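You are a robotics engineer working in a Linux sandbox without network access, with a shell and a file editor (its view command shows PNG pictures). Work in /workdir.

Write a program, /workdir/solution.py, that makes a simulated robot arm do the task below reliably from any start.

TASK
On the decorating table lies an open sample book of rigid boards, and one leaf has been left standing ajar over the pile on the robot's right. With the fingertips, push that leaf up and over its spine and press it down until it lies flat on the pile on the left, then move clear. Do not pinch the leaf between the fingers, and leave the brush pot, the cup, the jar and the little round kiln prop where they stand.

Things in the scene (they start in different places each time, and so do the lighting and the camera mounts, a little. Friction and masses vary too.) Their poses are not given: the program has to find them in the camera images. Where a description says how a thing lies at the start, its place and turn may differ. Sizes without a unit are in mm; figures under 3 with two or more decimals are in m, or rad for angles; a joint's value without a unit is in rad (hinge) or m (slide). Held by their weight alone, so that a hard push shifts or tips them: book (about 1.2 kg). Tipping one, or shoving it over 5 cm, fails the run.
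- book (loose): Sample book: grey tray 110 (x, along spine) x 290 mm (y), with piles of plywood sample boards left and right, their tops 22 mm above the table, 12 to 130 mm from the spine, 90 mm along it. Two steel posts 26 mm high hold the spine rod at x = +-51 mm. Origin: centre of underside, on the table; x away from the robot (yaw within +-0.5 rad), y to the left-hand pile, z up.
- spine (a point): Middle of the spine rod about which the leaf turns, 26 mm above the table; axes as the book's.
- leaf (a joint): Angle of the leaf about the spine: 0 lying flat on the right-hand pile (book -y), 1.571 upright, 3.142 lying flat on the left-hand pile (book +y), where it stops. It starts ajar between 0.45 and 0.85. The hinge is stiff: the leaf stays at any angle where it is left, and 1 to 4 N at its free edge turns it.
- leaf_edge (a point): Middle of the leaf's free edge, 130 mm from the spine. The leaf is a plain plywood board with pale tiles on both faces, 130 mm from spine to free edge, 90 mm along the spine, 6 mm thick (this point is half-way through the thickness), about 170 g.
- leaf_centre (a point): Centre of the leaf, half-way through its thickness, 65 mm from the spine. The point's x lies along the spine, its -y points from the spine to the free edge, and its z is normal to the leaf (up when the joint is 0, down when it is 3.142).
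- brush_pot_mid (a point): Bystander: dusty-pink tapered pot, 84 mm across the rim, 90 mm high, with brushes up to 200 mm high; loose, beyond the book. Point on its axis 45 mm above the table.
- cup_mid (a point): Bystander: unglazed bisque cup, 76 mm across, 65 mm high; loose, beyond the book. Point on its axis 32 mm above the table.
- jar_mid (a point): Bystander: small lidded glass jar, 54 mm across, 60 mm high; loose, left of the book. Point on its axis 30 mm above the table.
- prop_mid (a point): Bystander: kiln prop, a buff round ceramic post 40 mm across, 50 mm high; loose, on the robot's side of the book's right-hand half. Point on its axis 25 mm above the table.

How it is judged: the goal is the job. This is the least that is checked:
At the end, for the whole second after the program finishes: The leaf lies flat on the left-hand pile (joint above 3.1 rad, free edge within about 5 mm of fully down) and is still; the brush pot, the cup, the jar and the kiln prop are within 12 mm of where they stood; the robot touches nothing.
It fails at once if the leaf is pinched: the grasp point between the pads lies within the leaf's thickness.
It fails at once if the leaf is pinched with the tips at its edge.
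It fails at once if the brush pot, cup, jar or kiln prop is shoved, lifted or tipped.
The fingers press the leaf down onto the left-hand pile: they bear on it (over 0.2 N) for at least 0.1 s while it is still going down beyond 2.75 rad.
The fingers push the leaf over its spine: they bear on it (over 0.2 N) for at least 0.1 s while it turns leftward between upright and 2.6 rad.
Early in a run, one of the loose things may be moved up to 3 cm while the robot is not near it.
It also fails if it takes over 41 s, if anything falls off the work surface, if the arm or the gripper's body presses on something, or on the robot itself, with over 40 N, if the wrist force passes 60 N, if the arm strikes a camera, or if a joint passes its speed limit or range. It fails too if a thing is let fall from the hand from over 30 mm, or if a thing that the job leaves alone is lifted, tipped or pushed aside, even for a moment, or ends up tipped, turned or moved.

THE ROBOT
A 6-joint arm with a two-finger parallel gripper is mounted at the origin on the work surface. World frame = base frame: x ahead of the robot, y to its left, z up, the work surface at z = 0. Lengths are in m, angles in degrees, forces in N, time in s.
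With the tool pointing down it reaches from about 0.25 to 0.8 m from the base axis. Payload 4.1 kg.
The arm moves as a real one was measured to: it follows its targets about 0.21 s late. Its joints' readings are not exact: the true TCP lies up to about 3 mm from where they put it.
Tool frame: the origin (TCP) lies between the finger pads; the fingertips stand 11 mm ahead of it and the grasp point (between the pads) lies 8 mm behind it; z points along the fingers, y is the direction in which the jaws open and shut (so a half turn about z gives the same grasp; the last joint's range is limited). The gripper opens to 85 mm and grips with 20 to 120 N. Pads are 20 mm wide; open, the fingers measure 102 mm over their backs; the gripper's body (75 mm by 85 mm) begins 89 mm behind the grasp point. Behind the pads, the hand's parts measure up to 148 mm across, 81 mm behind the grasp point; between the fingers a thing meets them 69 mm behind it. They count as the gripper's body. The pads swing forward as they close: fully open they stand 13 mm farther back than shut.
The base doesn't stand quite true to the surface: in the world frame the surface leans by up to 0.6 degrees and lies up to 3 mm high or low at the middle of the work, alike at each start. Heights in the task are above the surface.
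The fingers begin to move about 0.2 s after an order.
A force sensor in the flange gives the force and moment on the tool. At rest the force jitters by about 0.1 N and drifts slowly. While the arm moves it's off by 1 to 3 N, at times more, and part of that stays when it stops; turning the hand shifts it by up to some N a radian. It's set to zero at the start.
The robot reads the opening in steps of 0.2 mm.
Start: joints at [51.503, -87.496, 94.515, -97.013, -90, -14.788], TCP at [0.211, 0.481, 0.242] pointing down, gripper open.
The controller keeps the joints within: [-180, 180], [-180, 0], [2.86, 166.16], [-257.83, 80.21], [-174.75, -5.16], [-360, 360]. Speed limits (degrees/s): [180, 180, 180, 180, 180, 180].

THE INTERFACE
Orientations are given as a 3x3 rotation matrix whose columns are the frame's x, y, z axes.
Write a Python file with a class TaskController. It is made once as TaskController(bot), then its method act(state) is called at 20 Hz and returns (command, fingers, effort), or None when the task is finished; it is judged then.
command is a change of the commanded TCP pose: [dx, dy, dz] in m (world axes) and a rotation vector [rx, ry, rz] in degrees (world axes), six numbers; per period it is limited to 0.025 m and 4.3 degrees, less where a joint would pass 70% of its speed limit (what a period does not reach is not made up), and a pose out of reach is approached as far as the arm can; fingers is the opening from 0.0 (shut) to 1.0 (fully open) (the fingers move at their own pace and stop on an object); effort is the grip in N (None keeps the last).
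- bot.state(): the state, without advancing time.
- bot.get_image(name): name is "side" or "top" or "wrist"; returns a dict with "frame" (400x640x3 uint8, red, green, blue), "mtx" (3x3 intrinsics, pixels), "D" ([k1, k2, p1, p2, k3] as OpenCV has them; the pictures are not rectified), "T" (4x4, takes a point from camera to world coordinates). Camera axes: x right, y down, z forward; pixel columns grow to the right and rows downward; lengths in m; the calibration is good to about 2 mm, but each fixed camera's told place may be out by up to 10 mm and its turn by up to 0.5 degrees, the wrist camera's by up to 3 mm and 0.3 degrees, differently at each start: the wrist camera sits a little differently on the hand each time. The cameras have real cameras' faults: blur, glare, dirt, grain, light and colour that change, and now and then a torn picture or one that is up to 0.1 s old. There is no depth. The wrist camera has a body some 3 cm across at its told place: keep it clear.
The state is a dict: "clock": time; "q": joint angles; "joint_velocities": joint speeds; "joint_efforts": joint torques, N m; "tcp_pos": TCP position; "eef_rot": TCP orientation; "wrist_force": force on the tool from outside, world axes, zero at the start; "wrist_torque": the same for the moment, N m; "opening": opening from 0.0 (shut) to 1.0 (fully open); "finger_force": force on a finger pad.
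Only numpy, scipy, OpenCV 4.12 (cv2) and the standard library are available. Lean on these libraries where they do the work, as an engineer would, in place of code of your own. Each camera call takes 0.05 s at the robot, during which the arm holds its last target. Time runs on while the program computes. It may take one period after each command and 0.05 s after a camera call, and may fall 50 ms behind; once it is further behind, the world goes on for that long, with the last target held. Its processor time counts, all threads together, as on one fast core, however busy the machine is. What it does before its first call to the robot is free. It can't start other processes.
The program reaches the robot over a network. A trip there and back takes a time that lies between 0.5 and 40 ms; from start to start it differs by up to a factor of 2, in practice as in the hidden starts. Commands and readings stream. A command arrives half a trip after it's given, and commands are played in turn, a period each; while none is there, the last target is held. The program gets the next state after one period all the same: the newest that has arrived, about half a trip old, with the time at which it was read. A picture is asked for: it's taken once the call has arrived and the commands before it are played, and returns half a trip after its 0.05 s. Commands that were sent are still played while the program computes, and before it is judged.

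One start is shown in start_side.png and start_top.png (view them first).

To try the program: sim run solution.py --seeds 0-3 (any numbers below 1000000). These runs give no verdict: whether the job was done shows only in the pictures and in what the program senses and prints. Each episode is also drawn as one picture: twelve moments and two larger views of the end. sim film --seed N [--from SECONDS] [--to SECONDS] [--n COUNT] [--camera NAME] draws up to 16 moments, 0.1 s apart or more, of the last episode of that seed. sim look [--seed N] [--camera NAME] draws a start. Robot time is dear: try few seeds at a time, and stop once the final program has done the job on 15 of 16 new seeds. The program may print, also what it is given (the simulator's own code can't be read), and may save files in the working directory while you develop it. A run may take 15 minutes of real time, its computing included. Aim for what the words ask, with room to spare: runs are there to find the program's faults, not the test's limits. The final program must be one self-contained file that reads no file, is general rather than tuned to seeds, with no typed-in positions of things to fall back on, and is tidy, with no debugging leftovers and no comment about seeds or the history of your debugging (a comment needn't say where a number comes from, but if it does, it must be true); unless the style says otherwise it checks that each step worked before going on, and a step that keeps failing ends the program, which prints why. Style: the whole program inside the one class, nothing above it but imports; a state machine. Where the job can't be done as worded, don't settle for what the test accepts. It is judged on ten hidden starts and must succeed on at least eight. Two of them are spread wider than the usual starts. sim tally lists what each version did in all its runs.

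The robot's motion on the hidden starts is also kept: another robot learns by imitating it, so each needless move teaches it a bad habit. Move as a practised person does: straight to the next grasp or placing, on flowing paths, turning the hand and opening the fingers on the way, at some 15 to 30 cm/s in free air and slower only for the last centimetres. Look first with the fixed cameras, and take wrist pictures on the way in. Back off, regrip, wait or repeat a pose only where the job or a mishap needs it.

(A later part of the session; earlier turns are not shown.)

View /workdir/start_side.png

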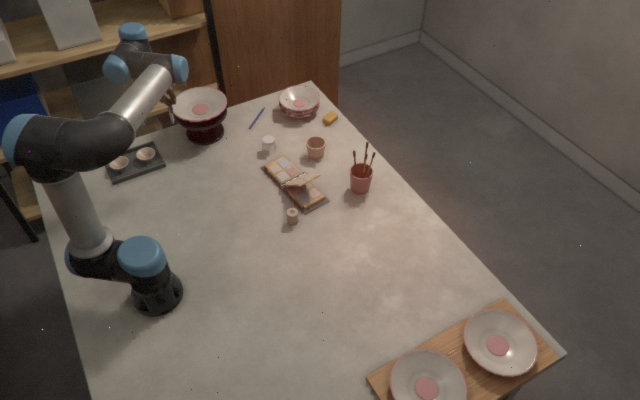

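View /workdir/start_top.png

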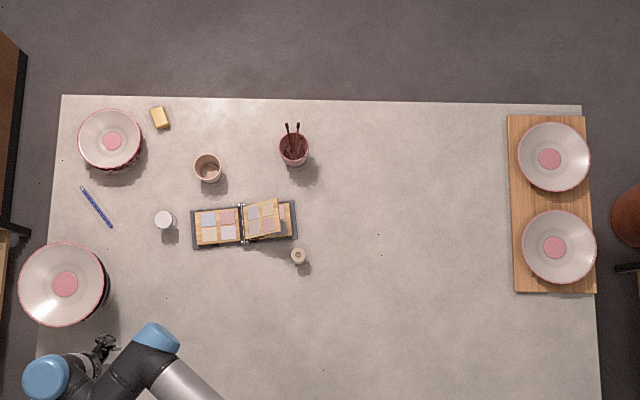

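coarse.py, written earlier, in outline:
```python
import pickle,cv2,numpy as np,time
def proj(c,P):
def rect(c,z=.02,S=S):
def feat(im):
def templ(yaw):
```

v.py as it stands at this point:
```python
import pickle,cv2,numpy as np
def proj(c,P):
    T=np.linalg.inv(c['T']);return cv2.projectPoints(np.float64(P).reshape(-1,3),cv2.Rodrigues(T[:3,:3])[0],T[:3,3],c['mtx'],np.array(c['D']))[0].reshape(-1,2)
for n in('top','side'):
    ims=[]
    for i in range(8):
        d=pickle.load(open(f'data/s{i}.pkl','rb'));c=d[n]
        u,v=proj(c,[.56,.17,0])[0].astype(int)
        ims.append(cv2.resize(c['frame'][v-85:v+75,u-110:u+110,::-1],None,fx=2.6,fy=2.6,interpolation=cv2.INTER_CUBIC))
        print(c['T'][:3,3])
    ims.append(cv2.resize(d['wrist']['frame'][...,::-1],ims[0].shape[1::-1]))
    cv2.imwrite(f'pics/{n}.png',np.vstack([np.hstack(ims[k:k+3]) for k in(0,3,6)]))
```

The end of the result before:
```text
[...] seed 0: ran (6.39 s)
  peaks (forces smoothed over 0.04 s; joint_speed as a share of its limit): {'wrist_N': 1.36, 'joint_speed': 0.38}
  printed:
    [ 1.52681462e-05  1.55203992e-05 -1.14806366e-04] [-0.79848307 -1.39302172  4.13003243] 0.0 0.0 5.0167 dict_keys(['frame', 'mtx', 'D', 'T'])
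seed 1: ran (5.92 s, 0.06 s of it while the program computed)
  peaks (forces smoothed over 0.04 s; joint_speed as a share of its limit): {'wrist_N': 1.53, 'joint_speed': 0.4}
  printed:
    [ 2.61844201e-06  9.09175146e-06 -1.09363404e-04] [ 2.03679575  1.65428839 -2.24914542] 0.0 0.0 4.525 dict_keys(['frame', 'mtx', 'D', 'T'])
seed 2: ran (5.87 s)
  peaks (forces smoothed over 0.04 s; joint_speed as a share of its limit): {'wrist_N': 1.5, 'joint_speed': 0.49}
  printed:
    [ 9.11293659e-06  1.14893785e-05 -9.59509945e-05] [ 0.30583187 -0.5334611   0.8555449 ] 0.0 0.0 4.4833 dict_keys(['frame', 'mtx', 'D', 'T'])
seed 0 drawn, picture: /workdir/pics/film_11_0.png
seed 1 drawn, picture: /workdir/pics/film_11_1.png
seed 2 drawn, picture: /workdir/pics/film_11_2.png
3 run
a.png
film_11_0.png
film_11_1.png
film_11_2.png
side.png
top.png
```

```bash
cd /workdir; mv data/w_7d4894.pkl data/w0.pkl; mv data/w_d47f32.pkl data/w1.pkl; mv data/w_8799cb.pkl data/w2.pkl; python3 -c "
import pickle,cv2,numpy as np
ims=[]
for i in (0,1):
  L=pickle.load(open(f'data/w{i}.pkl','rb'))['log'];print(len(L),[round(l[2],2) for l in L])
  ims+=[l[0]['frame'][...,::-1] for l in [L[0],L[2],L[3],L[4],L[6],L[-1]]]
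cv2.imwrite('pics/a.png',np.vstack([np.hstack(ims[k:k+3]) for k in(0,3,6,9)]))"
```

View /workdir/pics/a.png

View /workdir/pics/film_11_0.png

```text
9 [np.float64(0.39), np.float64(0.33), np.float64(0.26), np.float64(0.2), np.float64(0.13), np.float64(0.08), np.float64(0.03), np.float64(0.01), 0]
9 [np.float64(0.36), np.float64(0.3), np.float64(0.23), np.float64(0.17), np.float64(0.11), np.float64(0.06), np.float64(0.02), np.float64(0.0), 0]
```

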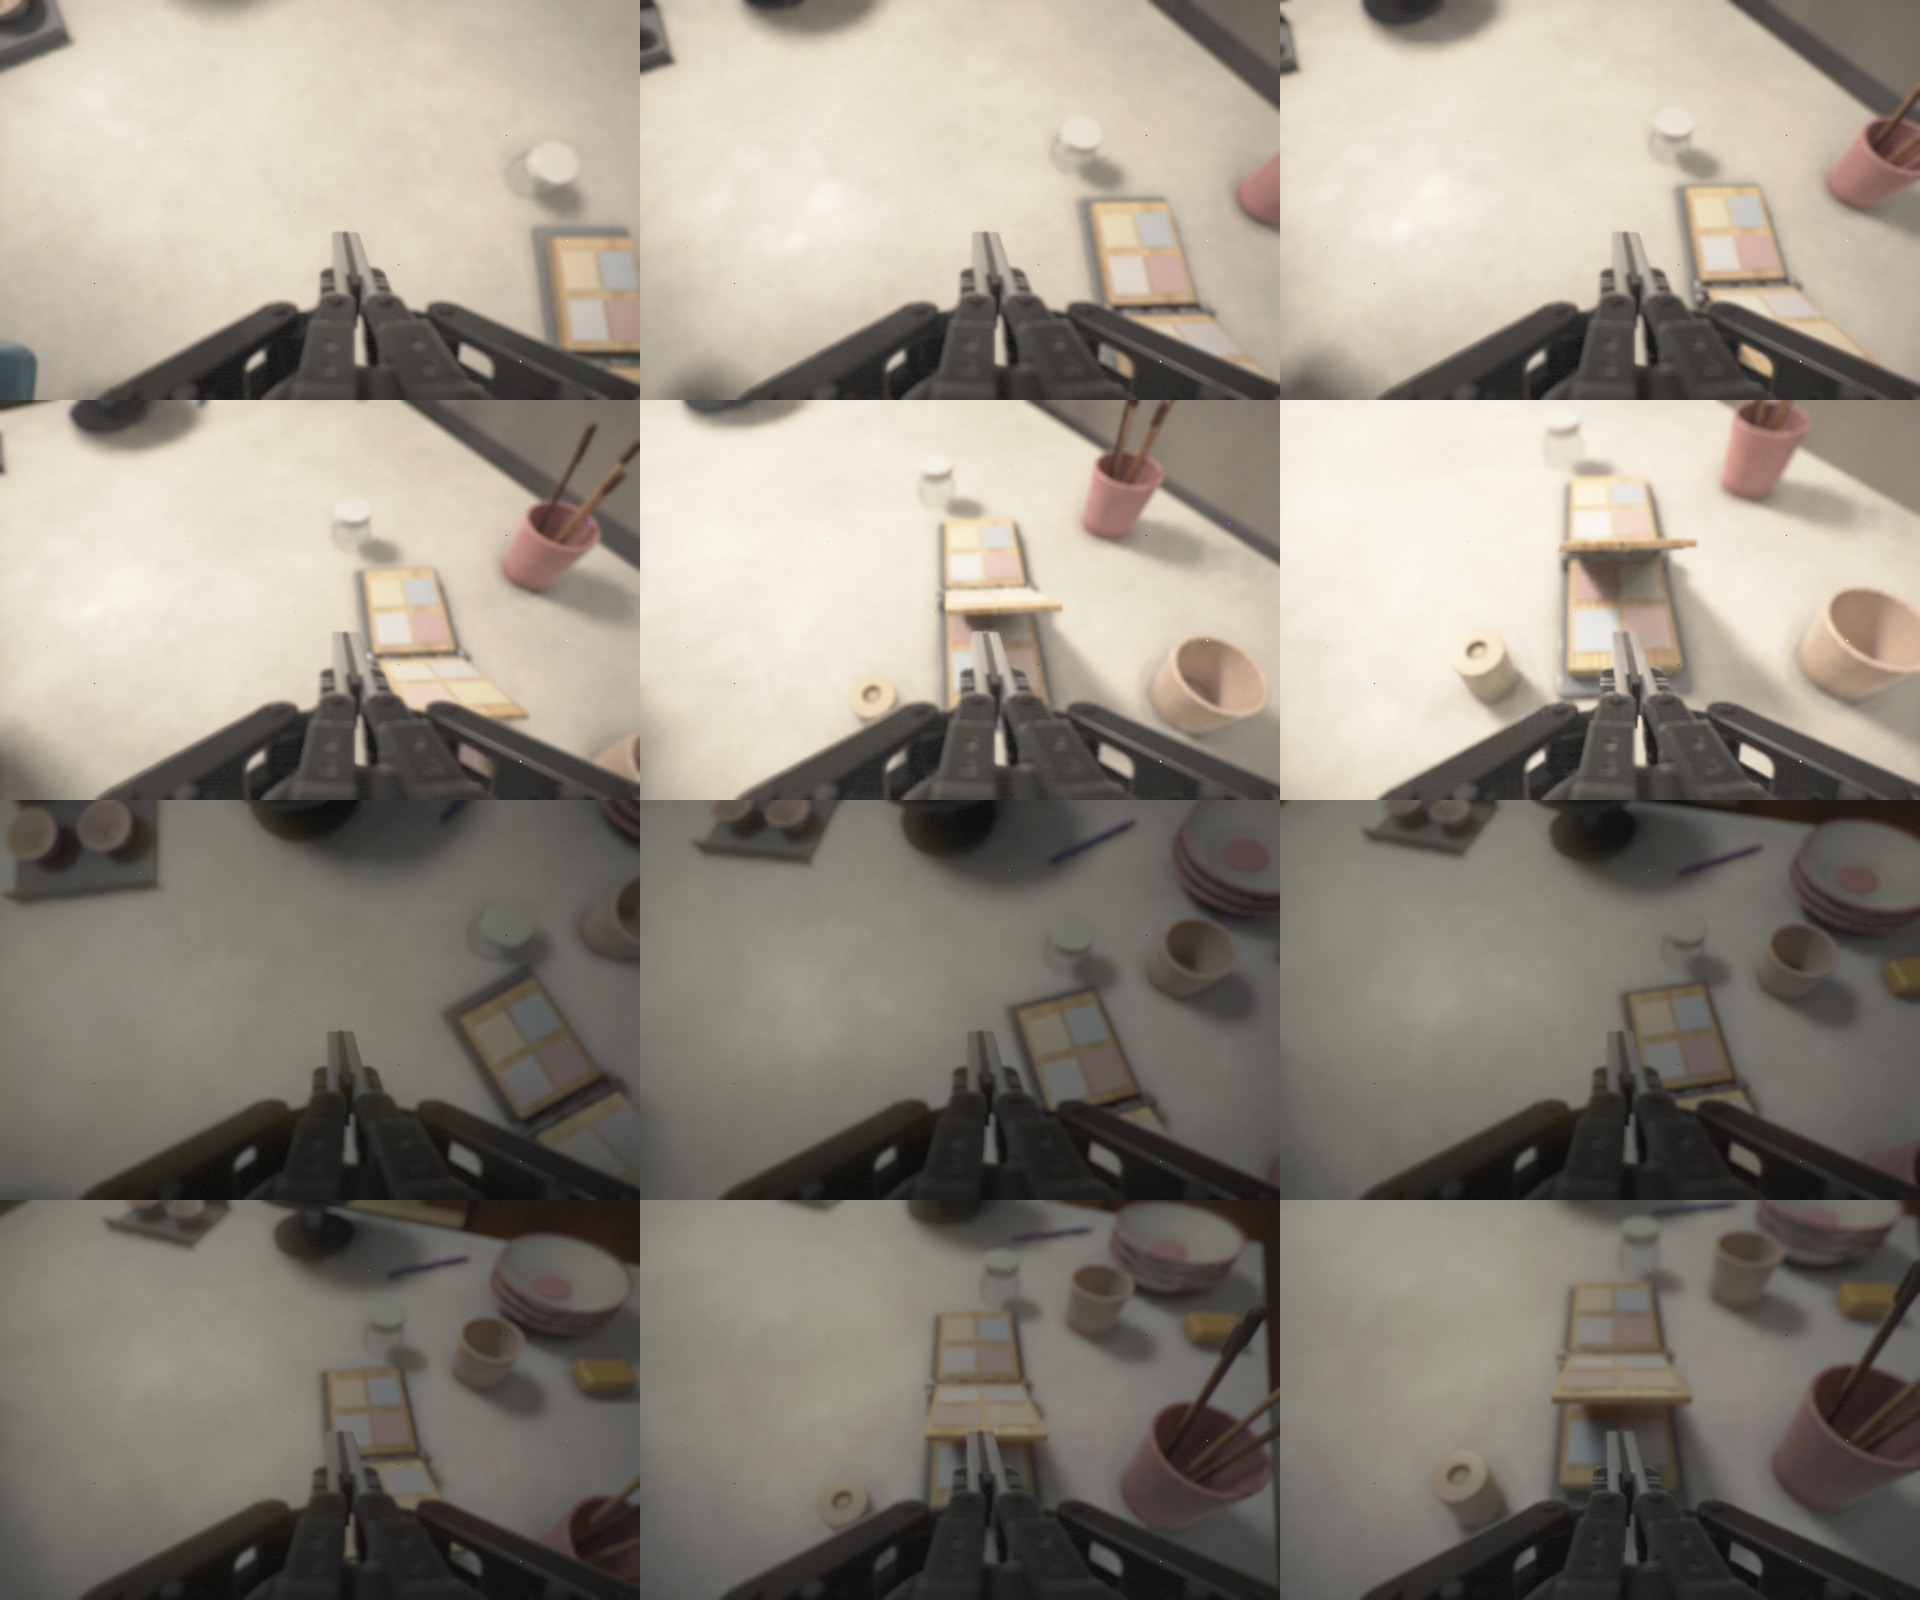

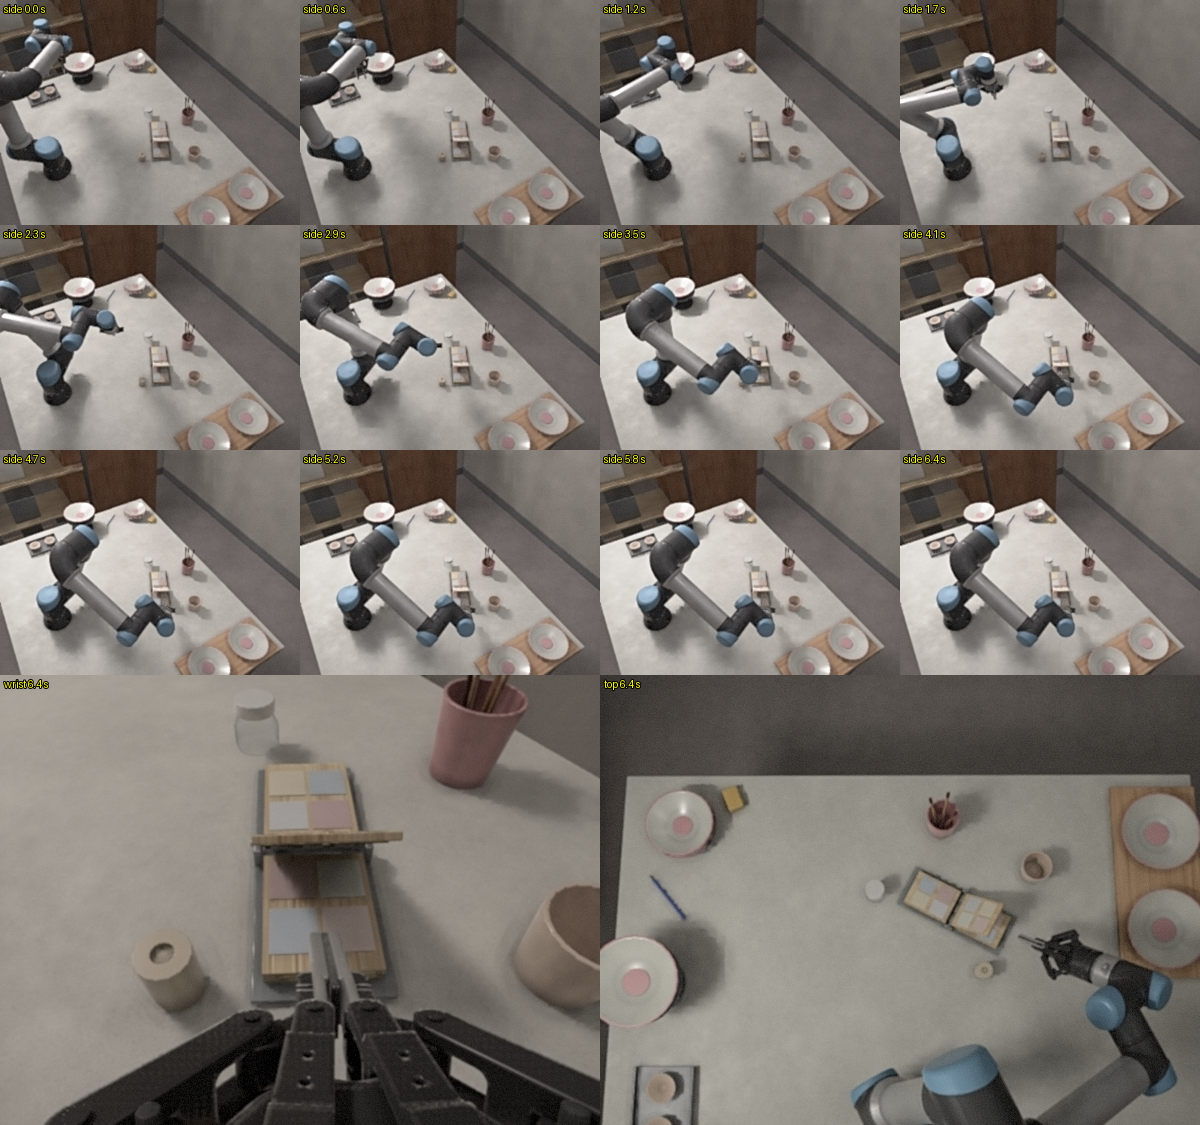

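```bash
cd /workdir; cat > v.py <<'E'
from coarse import *
ims=[]
for i in range(3):
  d=pickle.load(open(f'data/w{i}.pkl','rb'));x,y,a=d['b']
  for k in (3,6,-1):
    c=d['log'][k][0]
    X,Y=np.meshgrid(-np.arange(-170,170)*.0005,-np.arange(-340,300)*.0005,indexing='ij')
    P=np.stack([x+np.cos(a)*X-np.sin(a)*Y,y+np.sin(a)*X+np.cos(a)*Y,0*X+.022],-1)
    im=cv2.remap(c['frame'],proj(c,P).astype(np.float32),None,cv2.INTER_CUBIC).astype(np.float32)
    L=np.log(im+8);w=(.3*L[...,0]+.7*L[...,1])-L[...,2]
    ims.append(np.vstack([np.clip(im[...,::-1]*230/np.percentile(im,95),0,255),np.repeat(np.clip((w+.05)*500,0,255)[...,None],3,2)]))
cv2.imwrite('pics/a.png',np.vstack([np.hstack(ims[k:k+3]) for k in(0,3,6)]))
E
python3 v.py
```

View /workdir/pics/a.png

```text
[ WARN:0@0.744] global loadsave.cpp:1063 imwrite_ Unsupported depth image for selected encoder is fallbacked to CV_8U.
```

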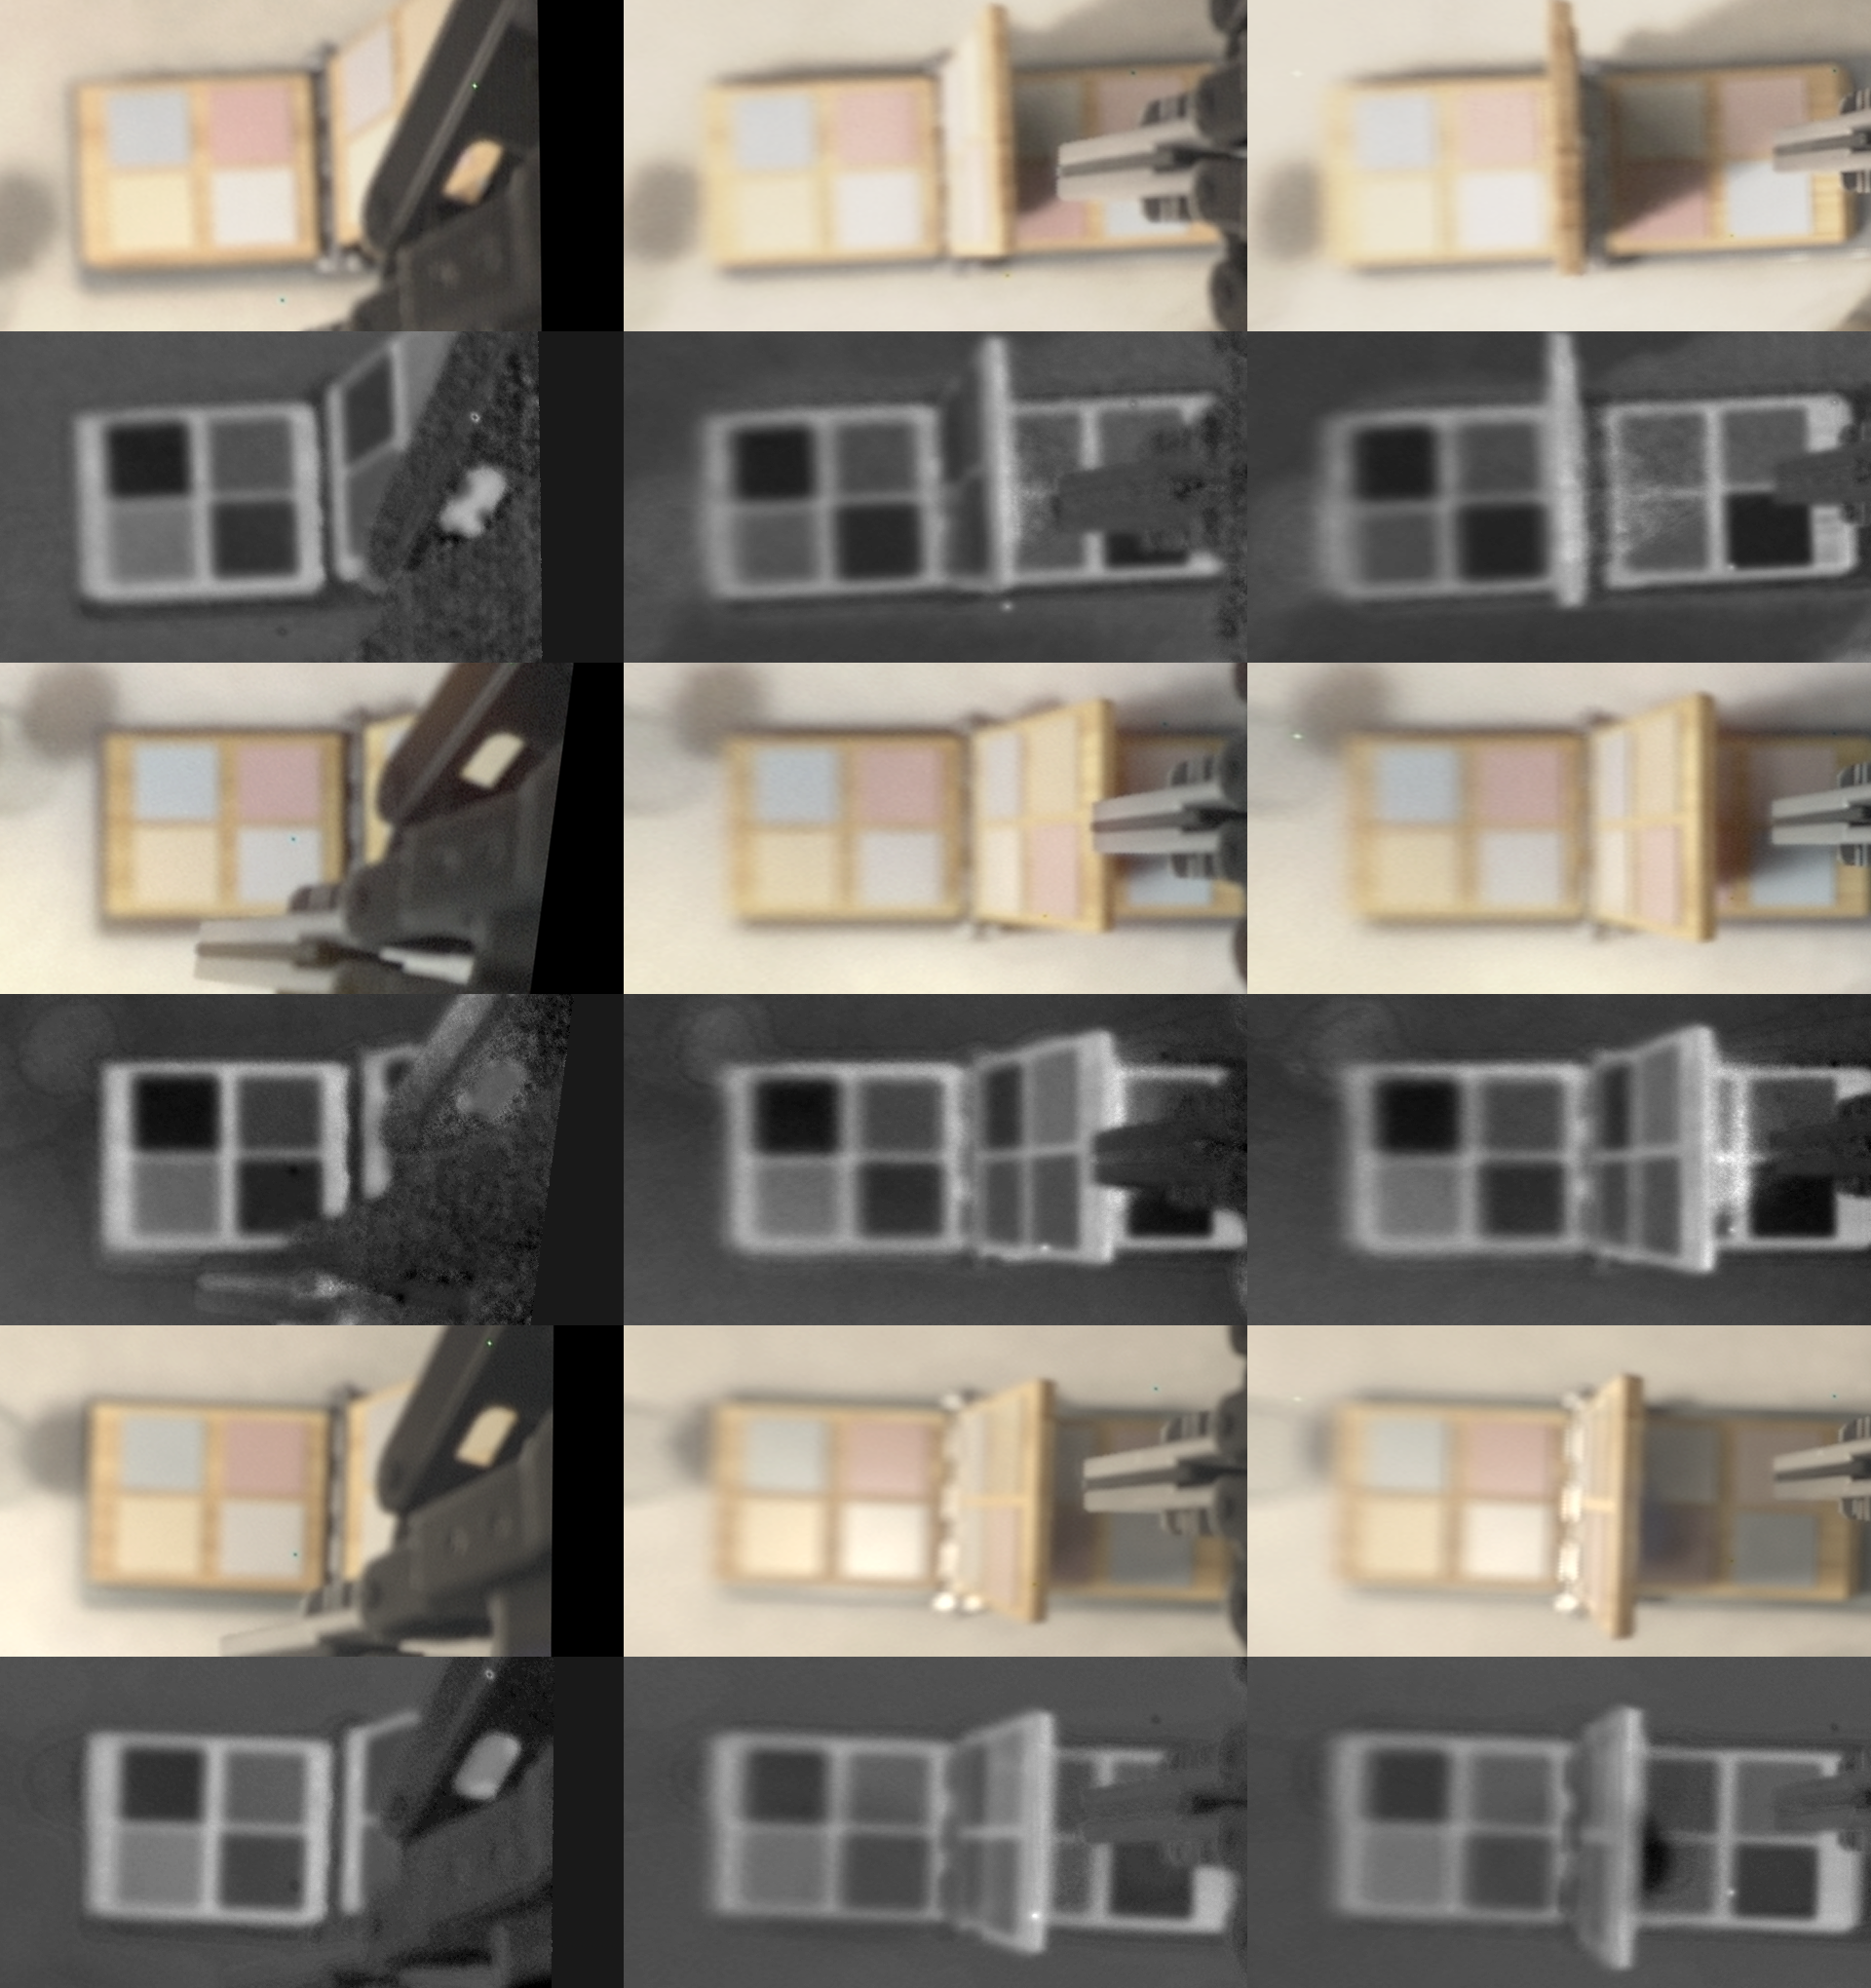

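```bash
cd /workdir; cat > solution.py <<'E'
import itertools

import cv2
import numpy as np
from scipy.interpolate import BSpline
from scipy.spatial.transform import Rotation


class TaskController:
    """Turns the standing leaf of the sample book over with the shut fingertips.

    LOOK -> APPROACH -> TURN -> PRESS -> WITHDRAW -> VERIFY -> DONE
    A step that fails leads through BACK_OFF to LOOK again, or at last to FAILED.

    A book estimate is the vector (x, y, z, yaw, leaf angle). It is found by fitting a
    drawing of the book's plywood to the yellowness of a picture.
    """

    # The book, in its own frame (m).
    SPINE = np.array([0.0, 0.0, 0.026])
    HALF_WIDTH = 0.045
    LEAF_SPAN = (0.008, 0.130)
    LEAF_HALF_THICKNESS = 0.003
    PILE_SPAN = (0.012, 0.130)
    PILE_HEIGHTS = (0.005, 0.022)
    TILE_SPAN_X = (0.0025, 0.040)
    PILE_TILE_SPANS = ((0.022, 0.064), (0.073, 0.115))
    LEAF_TILE_SPANS = ((0.020, 0.062), (0.071, 0.113))

    # The hand, in the tool frame (m): the fingertips' edge that bears on the leaf, and
    # half the outline of the shut fingers as the wrist camera sees them.
    TIP = np.array([0.010, 0.0, 0.011])
    FINGER_OUTLINE = np.array([[0.012, 0.010, 0.016], [0.012, 0.012, -0.016],
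                               [0.014, 0.020, -0.020], [0.018, 0.024, -0.040],
                               [0.018, 0.040, -0.040], [0.018, 0.100, -0.090],
                               [0.018, 0.100, -0.125]])
    WRIST_LENGTH = 0.297
    WRIST_REACH = (0.36, 0.81)

    # Motion.
    PERIOD = 0.05
    LAG = 0.21
    TILT_PER_RAD = 0.35
    PUSH_RADII = (0.114, 0.110)
    HOOK_GAP = 0.017
    CLEAR_HEIGHT = 0.22
    FREE_SPEED = 0.28
    HOOK_SPEED = 0.09
    TURN_SPEED = 0.16
    PRESS_SPEED = 0.012
    ACCELERATION = 0.6
    BRAKING = 0.3
    TURN_RATE = np.radians(60)
    PRESS_ZONE = 0.008
    GRIP = 20.0

    # Checks.
    PICTURE_DISTANCES = (0.30, 0.21, 0.14, 0.095, 0.06)
    MIN_MATCH = 0.55
    STOP_FORCE = 5.0
    JAM_FORCE = 20.0
    MAX_ATTEMPTS = 3
    MAX_PICTURES = 6
    LAST_START = 30.0

    def __init__(self, bot):
        cv2.setNumThreads(1)
        self.bot = bot

    # ------------------------------------------------------------------ geometry

    @staticmethod
    def to_world(book, points):
        c, s = np.cos(book[3]), np.sin(book[3])
        return np.asarray(points) @ np.array([[c, s, 0], [-s, c, 0], [0, 0, 1]]) + book[:3]

    @classmethod
    def on_leaf(cls, angle, points):
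        """Book coordinates of (along the spine, out from the spine, off the pushed face)."""
        c, s = np.cos(angle), np.sin(angle)
        return np.asarray(points) @ np.array([[1, 0, 0], [0, -c, s], [0, -s, -c]]) + cls.SPINE

    @staticmethod
    def project(picture, points):
        local = (points - picture["T"][:3, 3]) @ picture["T"][:3, :3]
        ray = np.clip(local[..., :2] / np.maximum(local[..., 2:], 0.02), -1.3, 1.3)
        r2 = np.minimum((ray * ray).sum(-1, keepdims=True), 1.2)
        k1, k2, _, _, k3 = picture["D"]
        ray = ray * (1 + r2 * (k1 + r2 * (k2 + r2 * k3)))
        return ray * np.diag(picture["mtx"])[:2] + picture["mtx"][:2, 2]

    def build_boards(self):
        """Corner points: per board 8 of its box, then 4 for each of its 4 tiles."""
        def board(span, heights, tile_spans, face):
            points = list(itertools.product((-self.HALF_WIDTH, self.HALF_WIDTH), span, heights))
            a, b = self.TILE_SPAN_X
            for side, (near, far) in itertools.product((-1, 1), tile_spans):
                points += [(side * a, near, face), (side * b, near, face),
                           (side * b, far, face), (side * a, far, face)]
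            return np.array(points)

        pile = board(self.PILE_SPAN, self.PILE_HEIGHTS, self.PILE_TILE_SPANS, self.PILE_HEIGHTS[1])
        half = self.LEAF_HALF_THICKNESS
        self.piles = np.array([pile, pile * [1, -1, 1]])
        self.leaf = board(self.LEAF_SPAN, (-half, half), self.LEAF_TILE_SPANS, half)

    # ---------------------------------------------------------------- perception

    @staticmethod
    def yellowness(image):
        level = np.log(image.astype(np.float32) + 0.1 * float(image.mean()) + 1)
        return level @ np.float32([0.3, 0.7, -1.0])

    @staticmethod
    def band_pass(image, fine):
        return cv2.GaussianBlur(image, (0, 0), fine) - cv2.blur(cv2.blur(image, (9, 9)), (9, 9))

    def board_pixels(self, picture, book):
        """Pixel corners of both piles and of the leaf, its tiles on the camera's side."""
        spine, normal = self.to_world(book, self.on_leaf(book[4], [[0, 0, 0], [0, 0, 1]]))
        side = np.sign((picture["T"][:3, 3] - spine) @ (normal - spine))
        leaf = self.on_leaf(book[4], self.leaf * [1, 1, side])
        return self.project(picture, self.to_world(book, np.vstack([self.piles, leaf[None]])))

    def make_view(self, picture, book, margin):
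        """The picture's yellowness around the book, about 2 mm to a pixel, and where it counts."""
        pixels = self.board_pixels(picture, book).reshape(-1, 2)
        per_metre = picture["mtx"][0, 0] / np.linalg.norm(picture["T"][:3, 3] - book[:3])
        shrink = 2 if per_metre > 650 else 1
        pad = margin * per_metre
        low = np.maximum(pixels.min(0) - pad, 0).astype(int)
        high = np.minimum(pixels.max(0) + pad, picture["frame"].shape[1::-1]).astype(int)
        size = (high - low) // shrink
        if size.min() < 20:
            return None
        high = low + size * shrink
        crop = cv2.resize(picture["frame"][low[1]:high[1], low[0]:high[0]], tuple(size),
                          interpolation=cv2.INTER_AREA)
        valid = np.ones(crop.shape[:2], np.float32)
        if "fingers" in picture:
            cv2.fillPoly(valid, [np.int32((picture["fingers"] - low) / shrink)], 0)
        seen = self.band_pass(self.yellowness(crop) * valid, 0.7)
        cover = self.band_pass(valid, 0.7)
        seen -= cover * np.median(self.yellowness(crop)[valid > 0]) if valid.any() else 0
        return dict(picture=picture, low=low, shrink=shrink, size=size, valid=valid, seen=seen,
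                    per_metre=per_metre / shrink)

    def draw(self, view, book):
        """What the view would show of the book; also the area that the book covers."""
        over = 3
        pixels = self.board_pixels(view["picture"], book)
        pixels = (pixels - view["low"] + 0.5) * over / view["shrink"] - 0.5
        canvas = np.zeros(view["size"][::-1] * over, np.uint8)
        for board in np.int32(np.round(pixels * 16)):
            cv2.fillConvexPoly(canvas, cv2.convexHull(board[:8]), 255, shift=4)
            for tile in board[8:].reshape(4, 4, 2):
                cv2.fillConvexPoly(canvas, tile, 30, shift=4)
        small = cv2.resize(canvas, tuple(view["size"]), interpolation=cv2.INTER_AREA)
        return self.band_pass(np.float32(small) / 255 * view["valid"], 1.2), small

    def fit_area(self, view, covered):
        return (cv2.dilate(covered, np.ones((7, 7), np.uint8)) > 0) & (view["valid"] > 0)

    def refine(self, view, book, rounds=5):
        """Robust Gauss-Newton fit of the book to a view; returns it and its correlation."""
        steps = np.array([0.0015, 0.0015, 0.003, 0.015, 0.02])
        book = book.copy()
        for remaining in range(rounds, -1, -1):
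            drawing, covered = self.draw(view, book)
            area = self.fit_area(view, covered)
            if area.sum() < 600:
                return book, 0.0
            model, seen = drawing[area], view["seen"][area]
            match = model @ seen / (np.linalg.norm(model) * np.linalg.norm(seen) + 1e-9)
            if remaining == 0 or match < 0.1:
                return book, match
            error = seen * (model @ model) / (model @ seen) - model
            slopes = np.array([self.draw(view, book + step)[0][area]
                               - self.draw(view, book - step)[0][area]
                               for step in np.diag(steps / 2)])
            weighted = slopes / (1 + (error / (3 * np.median(np.abs(error)) + 1e-6)) ** 2)
            normal, pull = weighted @ slopes.T + 0.02 * np.eye(5), weighted @ error
            # The book stands on the table, which lies within a few mm of z = 0.
            stiffness = 100 * error.var() * view.get("level", 1)
            normal[2, 2] += stiffness
            pull[2] -= stiffness * book[2] / steps[2]
            book += steps * np.clip(1.3 * np.linalg.solve(normal, pull), -4, 4)

    def best_angle(self, view, book, angles):
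        """The estimate with that leaf angle which explains the view best."""
        def score(angle):
            drawing = self.draw(view, np.r_[book[:4], angle])[0]
            return (drawing * view["seen"] * view["valid"]).sum() / (np.linalg.norm(drawing) + 1e-9)
        return np.r_[book[:4], max(angles, key=score)]

    def best_shift(self, view, book, reach):
        """The estimate slid over the table, by up to reach, to where it fits the view best."""
        n = int(reach * view["per_metre"])
        seen = cv2.copyMakeBorder(view["seen"] * view["valid"], n, n, n, n, cv2.BORDER_CONSTANT)
        drawing = self.draw(dict(view, valid=np.ones_like(view["valid"])), book)[0]
        shift = np.array(cv2.minMaxLoc(cv2.matchTemplate(seen, drawing, cv2.TM_CCORR))[3]) - n
        probe = self.to_world(book, [0, 0.04, 0.022]) + 0.01 * np.array([[0, 0, 0], [1, 0, 0], [0, 1, 0]])
        origin, *moved = self.project(view["picture"], probe)
        slide = 0.01 * np.linalg.solve((moved - origin).T, shift * view["shrink"])
        return book + np.r_[slide, 0, 0, 0]
E
cat > t.py <<'E'
import pickle,time,numpy as np,cv2,sys
from solution import TaskController as C
import coarse
np.set_printoptions(precision=4,suppress=True,linewidth=150)
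c=C(None);c.build_boards()
def show(v,b):
    im=v['picture']['frame'][...,::-1];lo=v['low'];hi=lo+v['size']*v['shrink'];im=im[lo[1]:hi[1],lo[0]:hi[0]]
    k=min(380/im.shape[1],380/im.shape[0]);im=cv2.resize(im,None,fx=k,fy=k,interpolation=cv2.INTER_CUBIC);im=np.uint8(np.clip(im*(230/np.percentile(im,95)),0,255))
    px=(c.board_pixels(v['picture'],b)-lo+.5)*k-.5
    for j,bd in enumerate(np.int32(px*16)):
        cv2.polylines(im,[cv2.convexHull(bd[:8])]+list(bd[8:].reshape(4,4,2)),True,(0,0,255) if j==2 else (0,160,0),1,cv2.LINE_AA,4)
    if 'fingers' in v['picture']: cv2.polylines(im,[np.int32((v['picture']['fingers']-lo)*k)],True,(255,0,0))
    o=np.zeros((380,380,3),np.uint8);o[:im.shape[0],:im.shape[1]]=im[:380,:380];return o
def sheet(ims,n=5):
    ims=ims+[0*ims[0]]*(-len(ims)%n);cv2.imwrite('pics/a.png',np.vstack([np.hstack(ims[k:k+n]) for k in range(0,len(ims),n)]))
if __name__=='__main__':
  ims=[];keep=[]
  for i in range(8):
    d=pickle.load(open(f'data/s{i}.pkl','rb'));_,x,y,a=coarse.find(d['top'])
    b=np.array([x,y,0,a,.65]);t=time.time();v=c.make_view(d['top'],b,.04);v['level']=100
    b,m=c.refine(v,b,2);b=c.best_angle(v,b,np.arange(.2,3.15,.08));b,m=c.refine(v,b);print(i,'top',b,m,time.time()-t);ims.append(show(v,b))
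    v=c.make_view(d['side'],b,.07);v['level']=100;b2,m=c.refine(v,c.best_shift(v,b,.05));print('   side',b2,m)
    if i<3:
      L=pickle.load(open(f'data/w{i}.pkl','rb'))['log']
      st=d['st'];o=c.FINGER_OUTLINE;o=np.vstack([o,o[::-1]*[1,-1,1]]);F=c.project(d['wrist'],o@st['eef_rot'].T+st['tcp_pos'])
      for k,(p,st,rem) in enumerate(L):
        p['fingers']=F;t=time.time();v=c.make_view(p,b,.06);b1=c.best_shift(v,b,.055);v=c.make_view(p,b1,.025);b2,m=c.refine(v,b1);print('   w',round(rem,2),b2,round(m,2),round(time.time()-t,3))
        if k in(2,4,6,8):ims.append(show(v,b2))
        if k>1:keep.append((p,b2))
  sheet(ims);pickle.dump(keep,open('data/keep.pkl','wb'))
E
python3 t.py
```

View /workdir/pics/a.png

```text
0 top [ 0.5899 -0.1194 -0.     -0.4905  0.7669] 0.9192126 0.08167743682861328
   side [ 0.5757 -0.1187 -0.     -0.4909  0.7579] 0.9069927
   w 0.39 [ 0.5897 -0.1186 -0.0001 -0.4881  0.7669] 0.92 0.026
   w 0.33 [ 0.5889 -0.1191  0.0005 -0.4947  0.7669] 0.93 0.025
   w 0.26 [ 0.5897 -0.12    0.0002 -0.4852  0.7669] 0.92 0.035
   w 0.2 [ 0.5885 -0.1203  0.001  -0.4875  0.7669] 0.91 0.044
   w 0.13 [ 0.5876 -0.1209  0.0018 -0.4873  0.7669] 0.92 0.038
   w 0.08 [ 0.5877 -0.1203  0.0013 -0.4824  0.766 ] 0.9 0.034
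   w 0.03 [ 0.5875 -0.12    0.001  -0.4787  0.7622] 0.92 0.033
   w 0.01 [ 0.5871 -0.12    0.0015 -0.4807  0.7657] 0.88 0.038
   w 0 [ 0.5869 -0.1208  0.0014 -0.4831  0.7718] 0.87 0.04
1 top [ 0.6449  0.2515 -0.      0.4474  0.5481] 0.92709976 0.06682491302490234
   side [ 0.6504  0.2251 -0.      0.4358  0.5494] 0.9083371
   w 0.36 [0.6523 0.2372 0.0034 0.4436 0.5481] 0.92 0.02
   w 0.3 [0.6538 0.2378 0.0017 0.4531 0.5481] 0.91 0.03
   w 0.23 [0.6518 0.2373 0.0017 0.4326 0.5481] 0.91 0.047
   w 0.17 [0.6532 0.2373 0.002  0.4498 0.5481] 0.92 0.031
   w 0.11 [0.6535 0.2373 0.0018 0.4592 0.5481] 0.9 0.042
   w 0.06 [0.6521 0.237  0.0011 0.4467 0.6004] 0.85 0.027
   w 0.02 [0.6514 0.2372 0.0013 0.4491 0.5551] 0.88 0.034
   w 0.0 [0.6514 0.2372 0.0018 0.4452 0.5554] 0.85 0.042
   w 0 [0.6516 0.2365 0.0027 0.4472 0.556 ] 0.86 0.032
2 top [ 0.4801  0.0235 -0.     -0.4082  0.6562] 0.90370876 0.05689644813537598
   side [ 0.4827  0.0372  0.     -0.4077  0.6676] 0.91630507
   w 0.37 [ 0.4726  0.0221  0.0001 -0.413   0.6562] 0.91 0.03
   w 0.31 [ 0.4743  0.0217 -0.0001 -0.4032  0.6562] 0.92 0.035
   w 0.24 [ 0.4736  0.0215 -0.0001 -0.4115  0.6562] 0.92 0.029
   w 0.18 [ 0.4733  0.0213  0.0001 -0.413   0.6562] 0.92 0.037
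   w 0.11 [ 0.4725  0.0212  0.0007 -0.4179  0.6562] 0.92 0.034
   w 0.06 [ 0.4726  0.0216  0.0007 -0.4126  0.6725] 0.86 0.034
   w 0.02 [ 0.4735  0.0234 -0.001  -0.412   0.6774] 0.89 0.037
   w 0.0 [ 0.4728  0.0228 -0.0001 -0.4122  0.6792] 0.88 0.029
   w 0 [ 0.4726  0.0222  0.0001 -0.4146  0.6877] 0.86 0.039
3 top [ 0.5855 -0.095   0.      0.0872  0.4573] 0.8416477 0.05869340896606445
   side [ 0.5887 -0.0917 -0.      0.0837  0.4731] 0.86354506
4 top [ 0.5845  0.0028 -0.     -0.4297  0.6924] 0.9210468 0.06944561004638672
   side [ 0.5848  0.0051  0.     -0.4164  0.6823] 0.8899538
5 top [ 0.6202  0.2108  0.     -0.2207  0.4598] 0.92962164 0.06292939186096191
   side [ 0.622   0.2256  0.     -0.218   0.448 ] 0.92652637
6 top [ 0.606  -0.0591  0.     -0.1217  0.8449] 0.8886328 0.05672860145568848
   side [ 0.6191 -0.044  -0.     -0.1333  0.8376] 0.9213832
7 top [ 0.6569  0.1884  0.     -0.2688  0.5585] 0.9135685 0.05463051795959473
   side [ 0.6483  0.2021  0.     -0.2661  0.5416] 0.84182084
```

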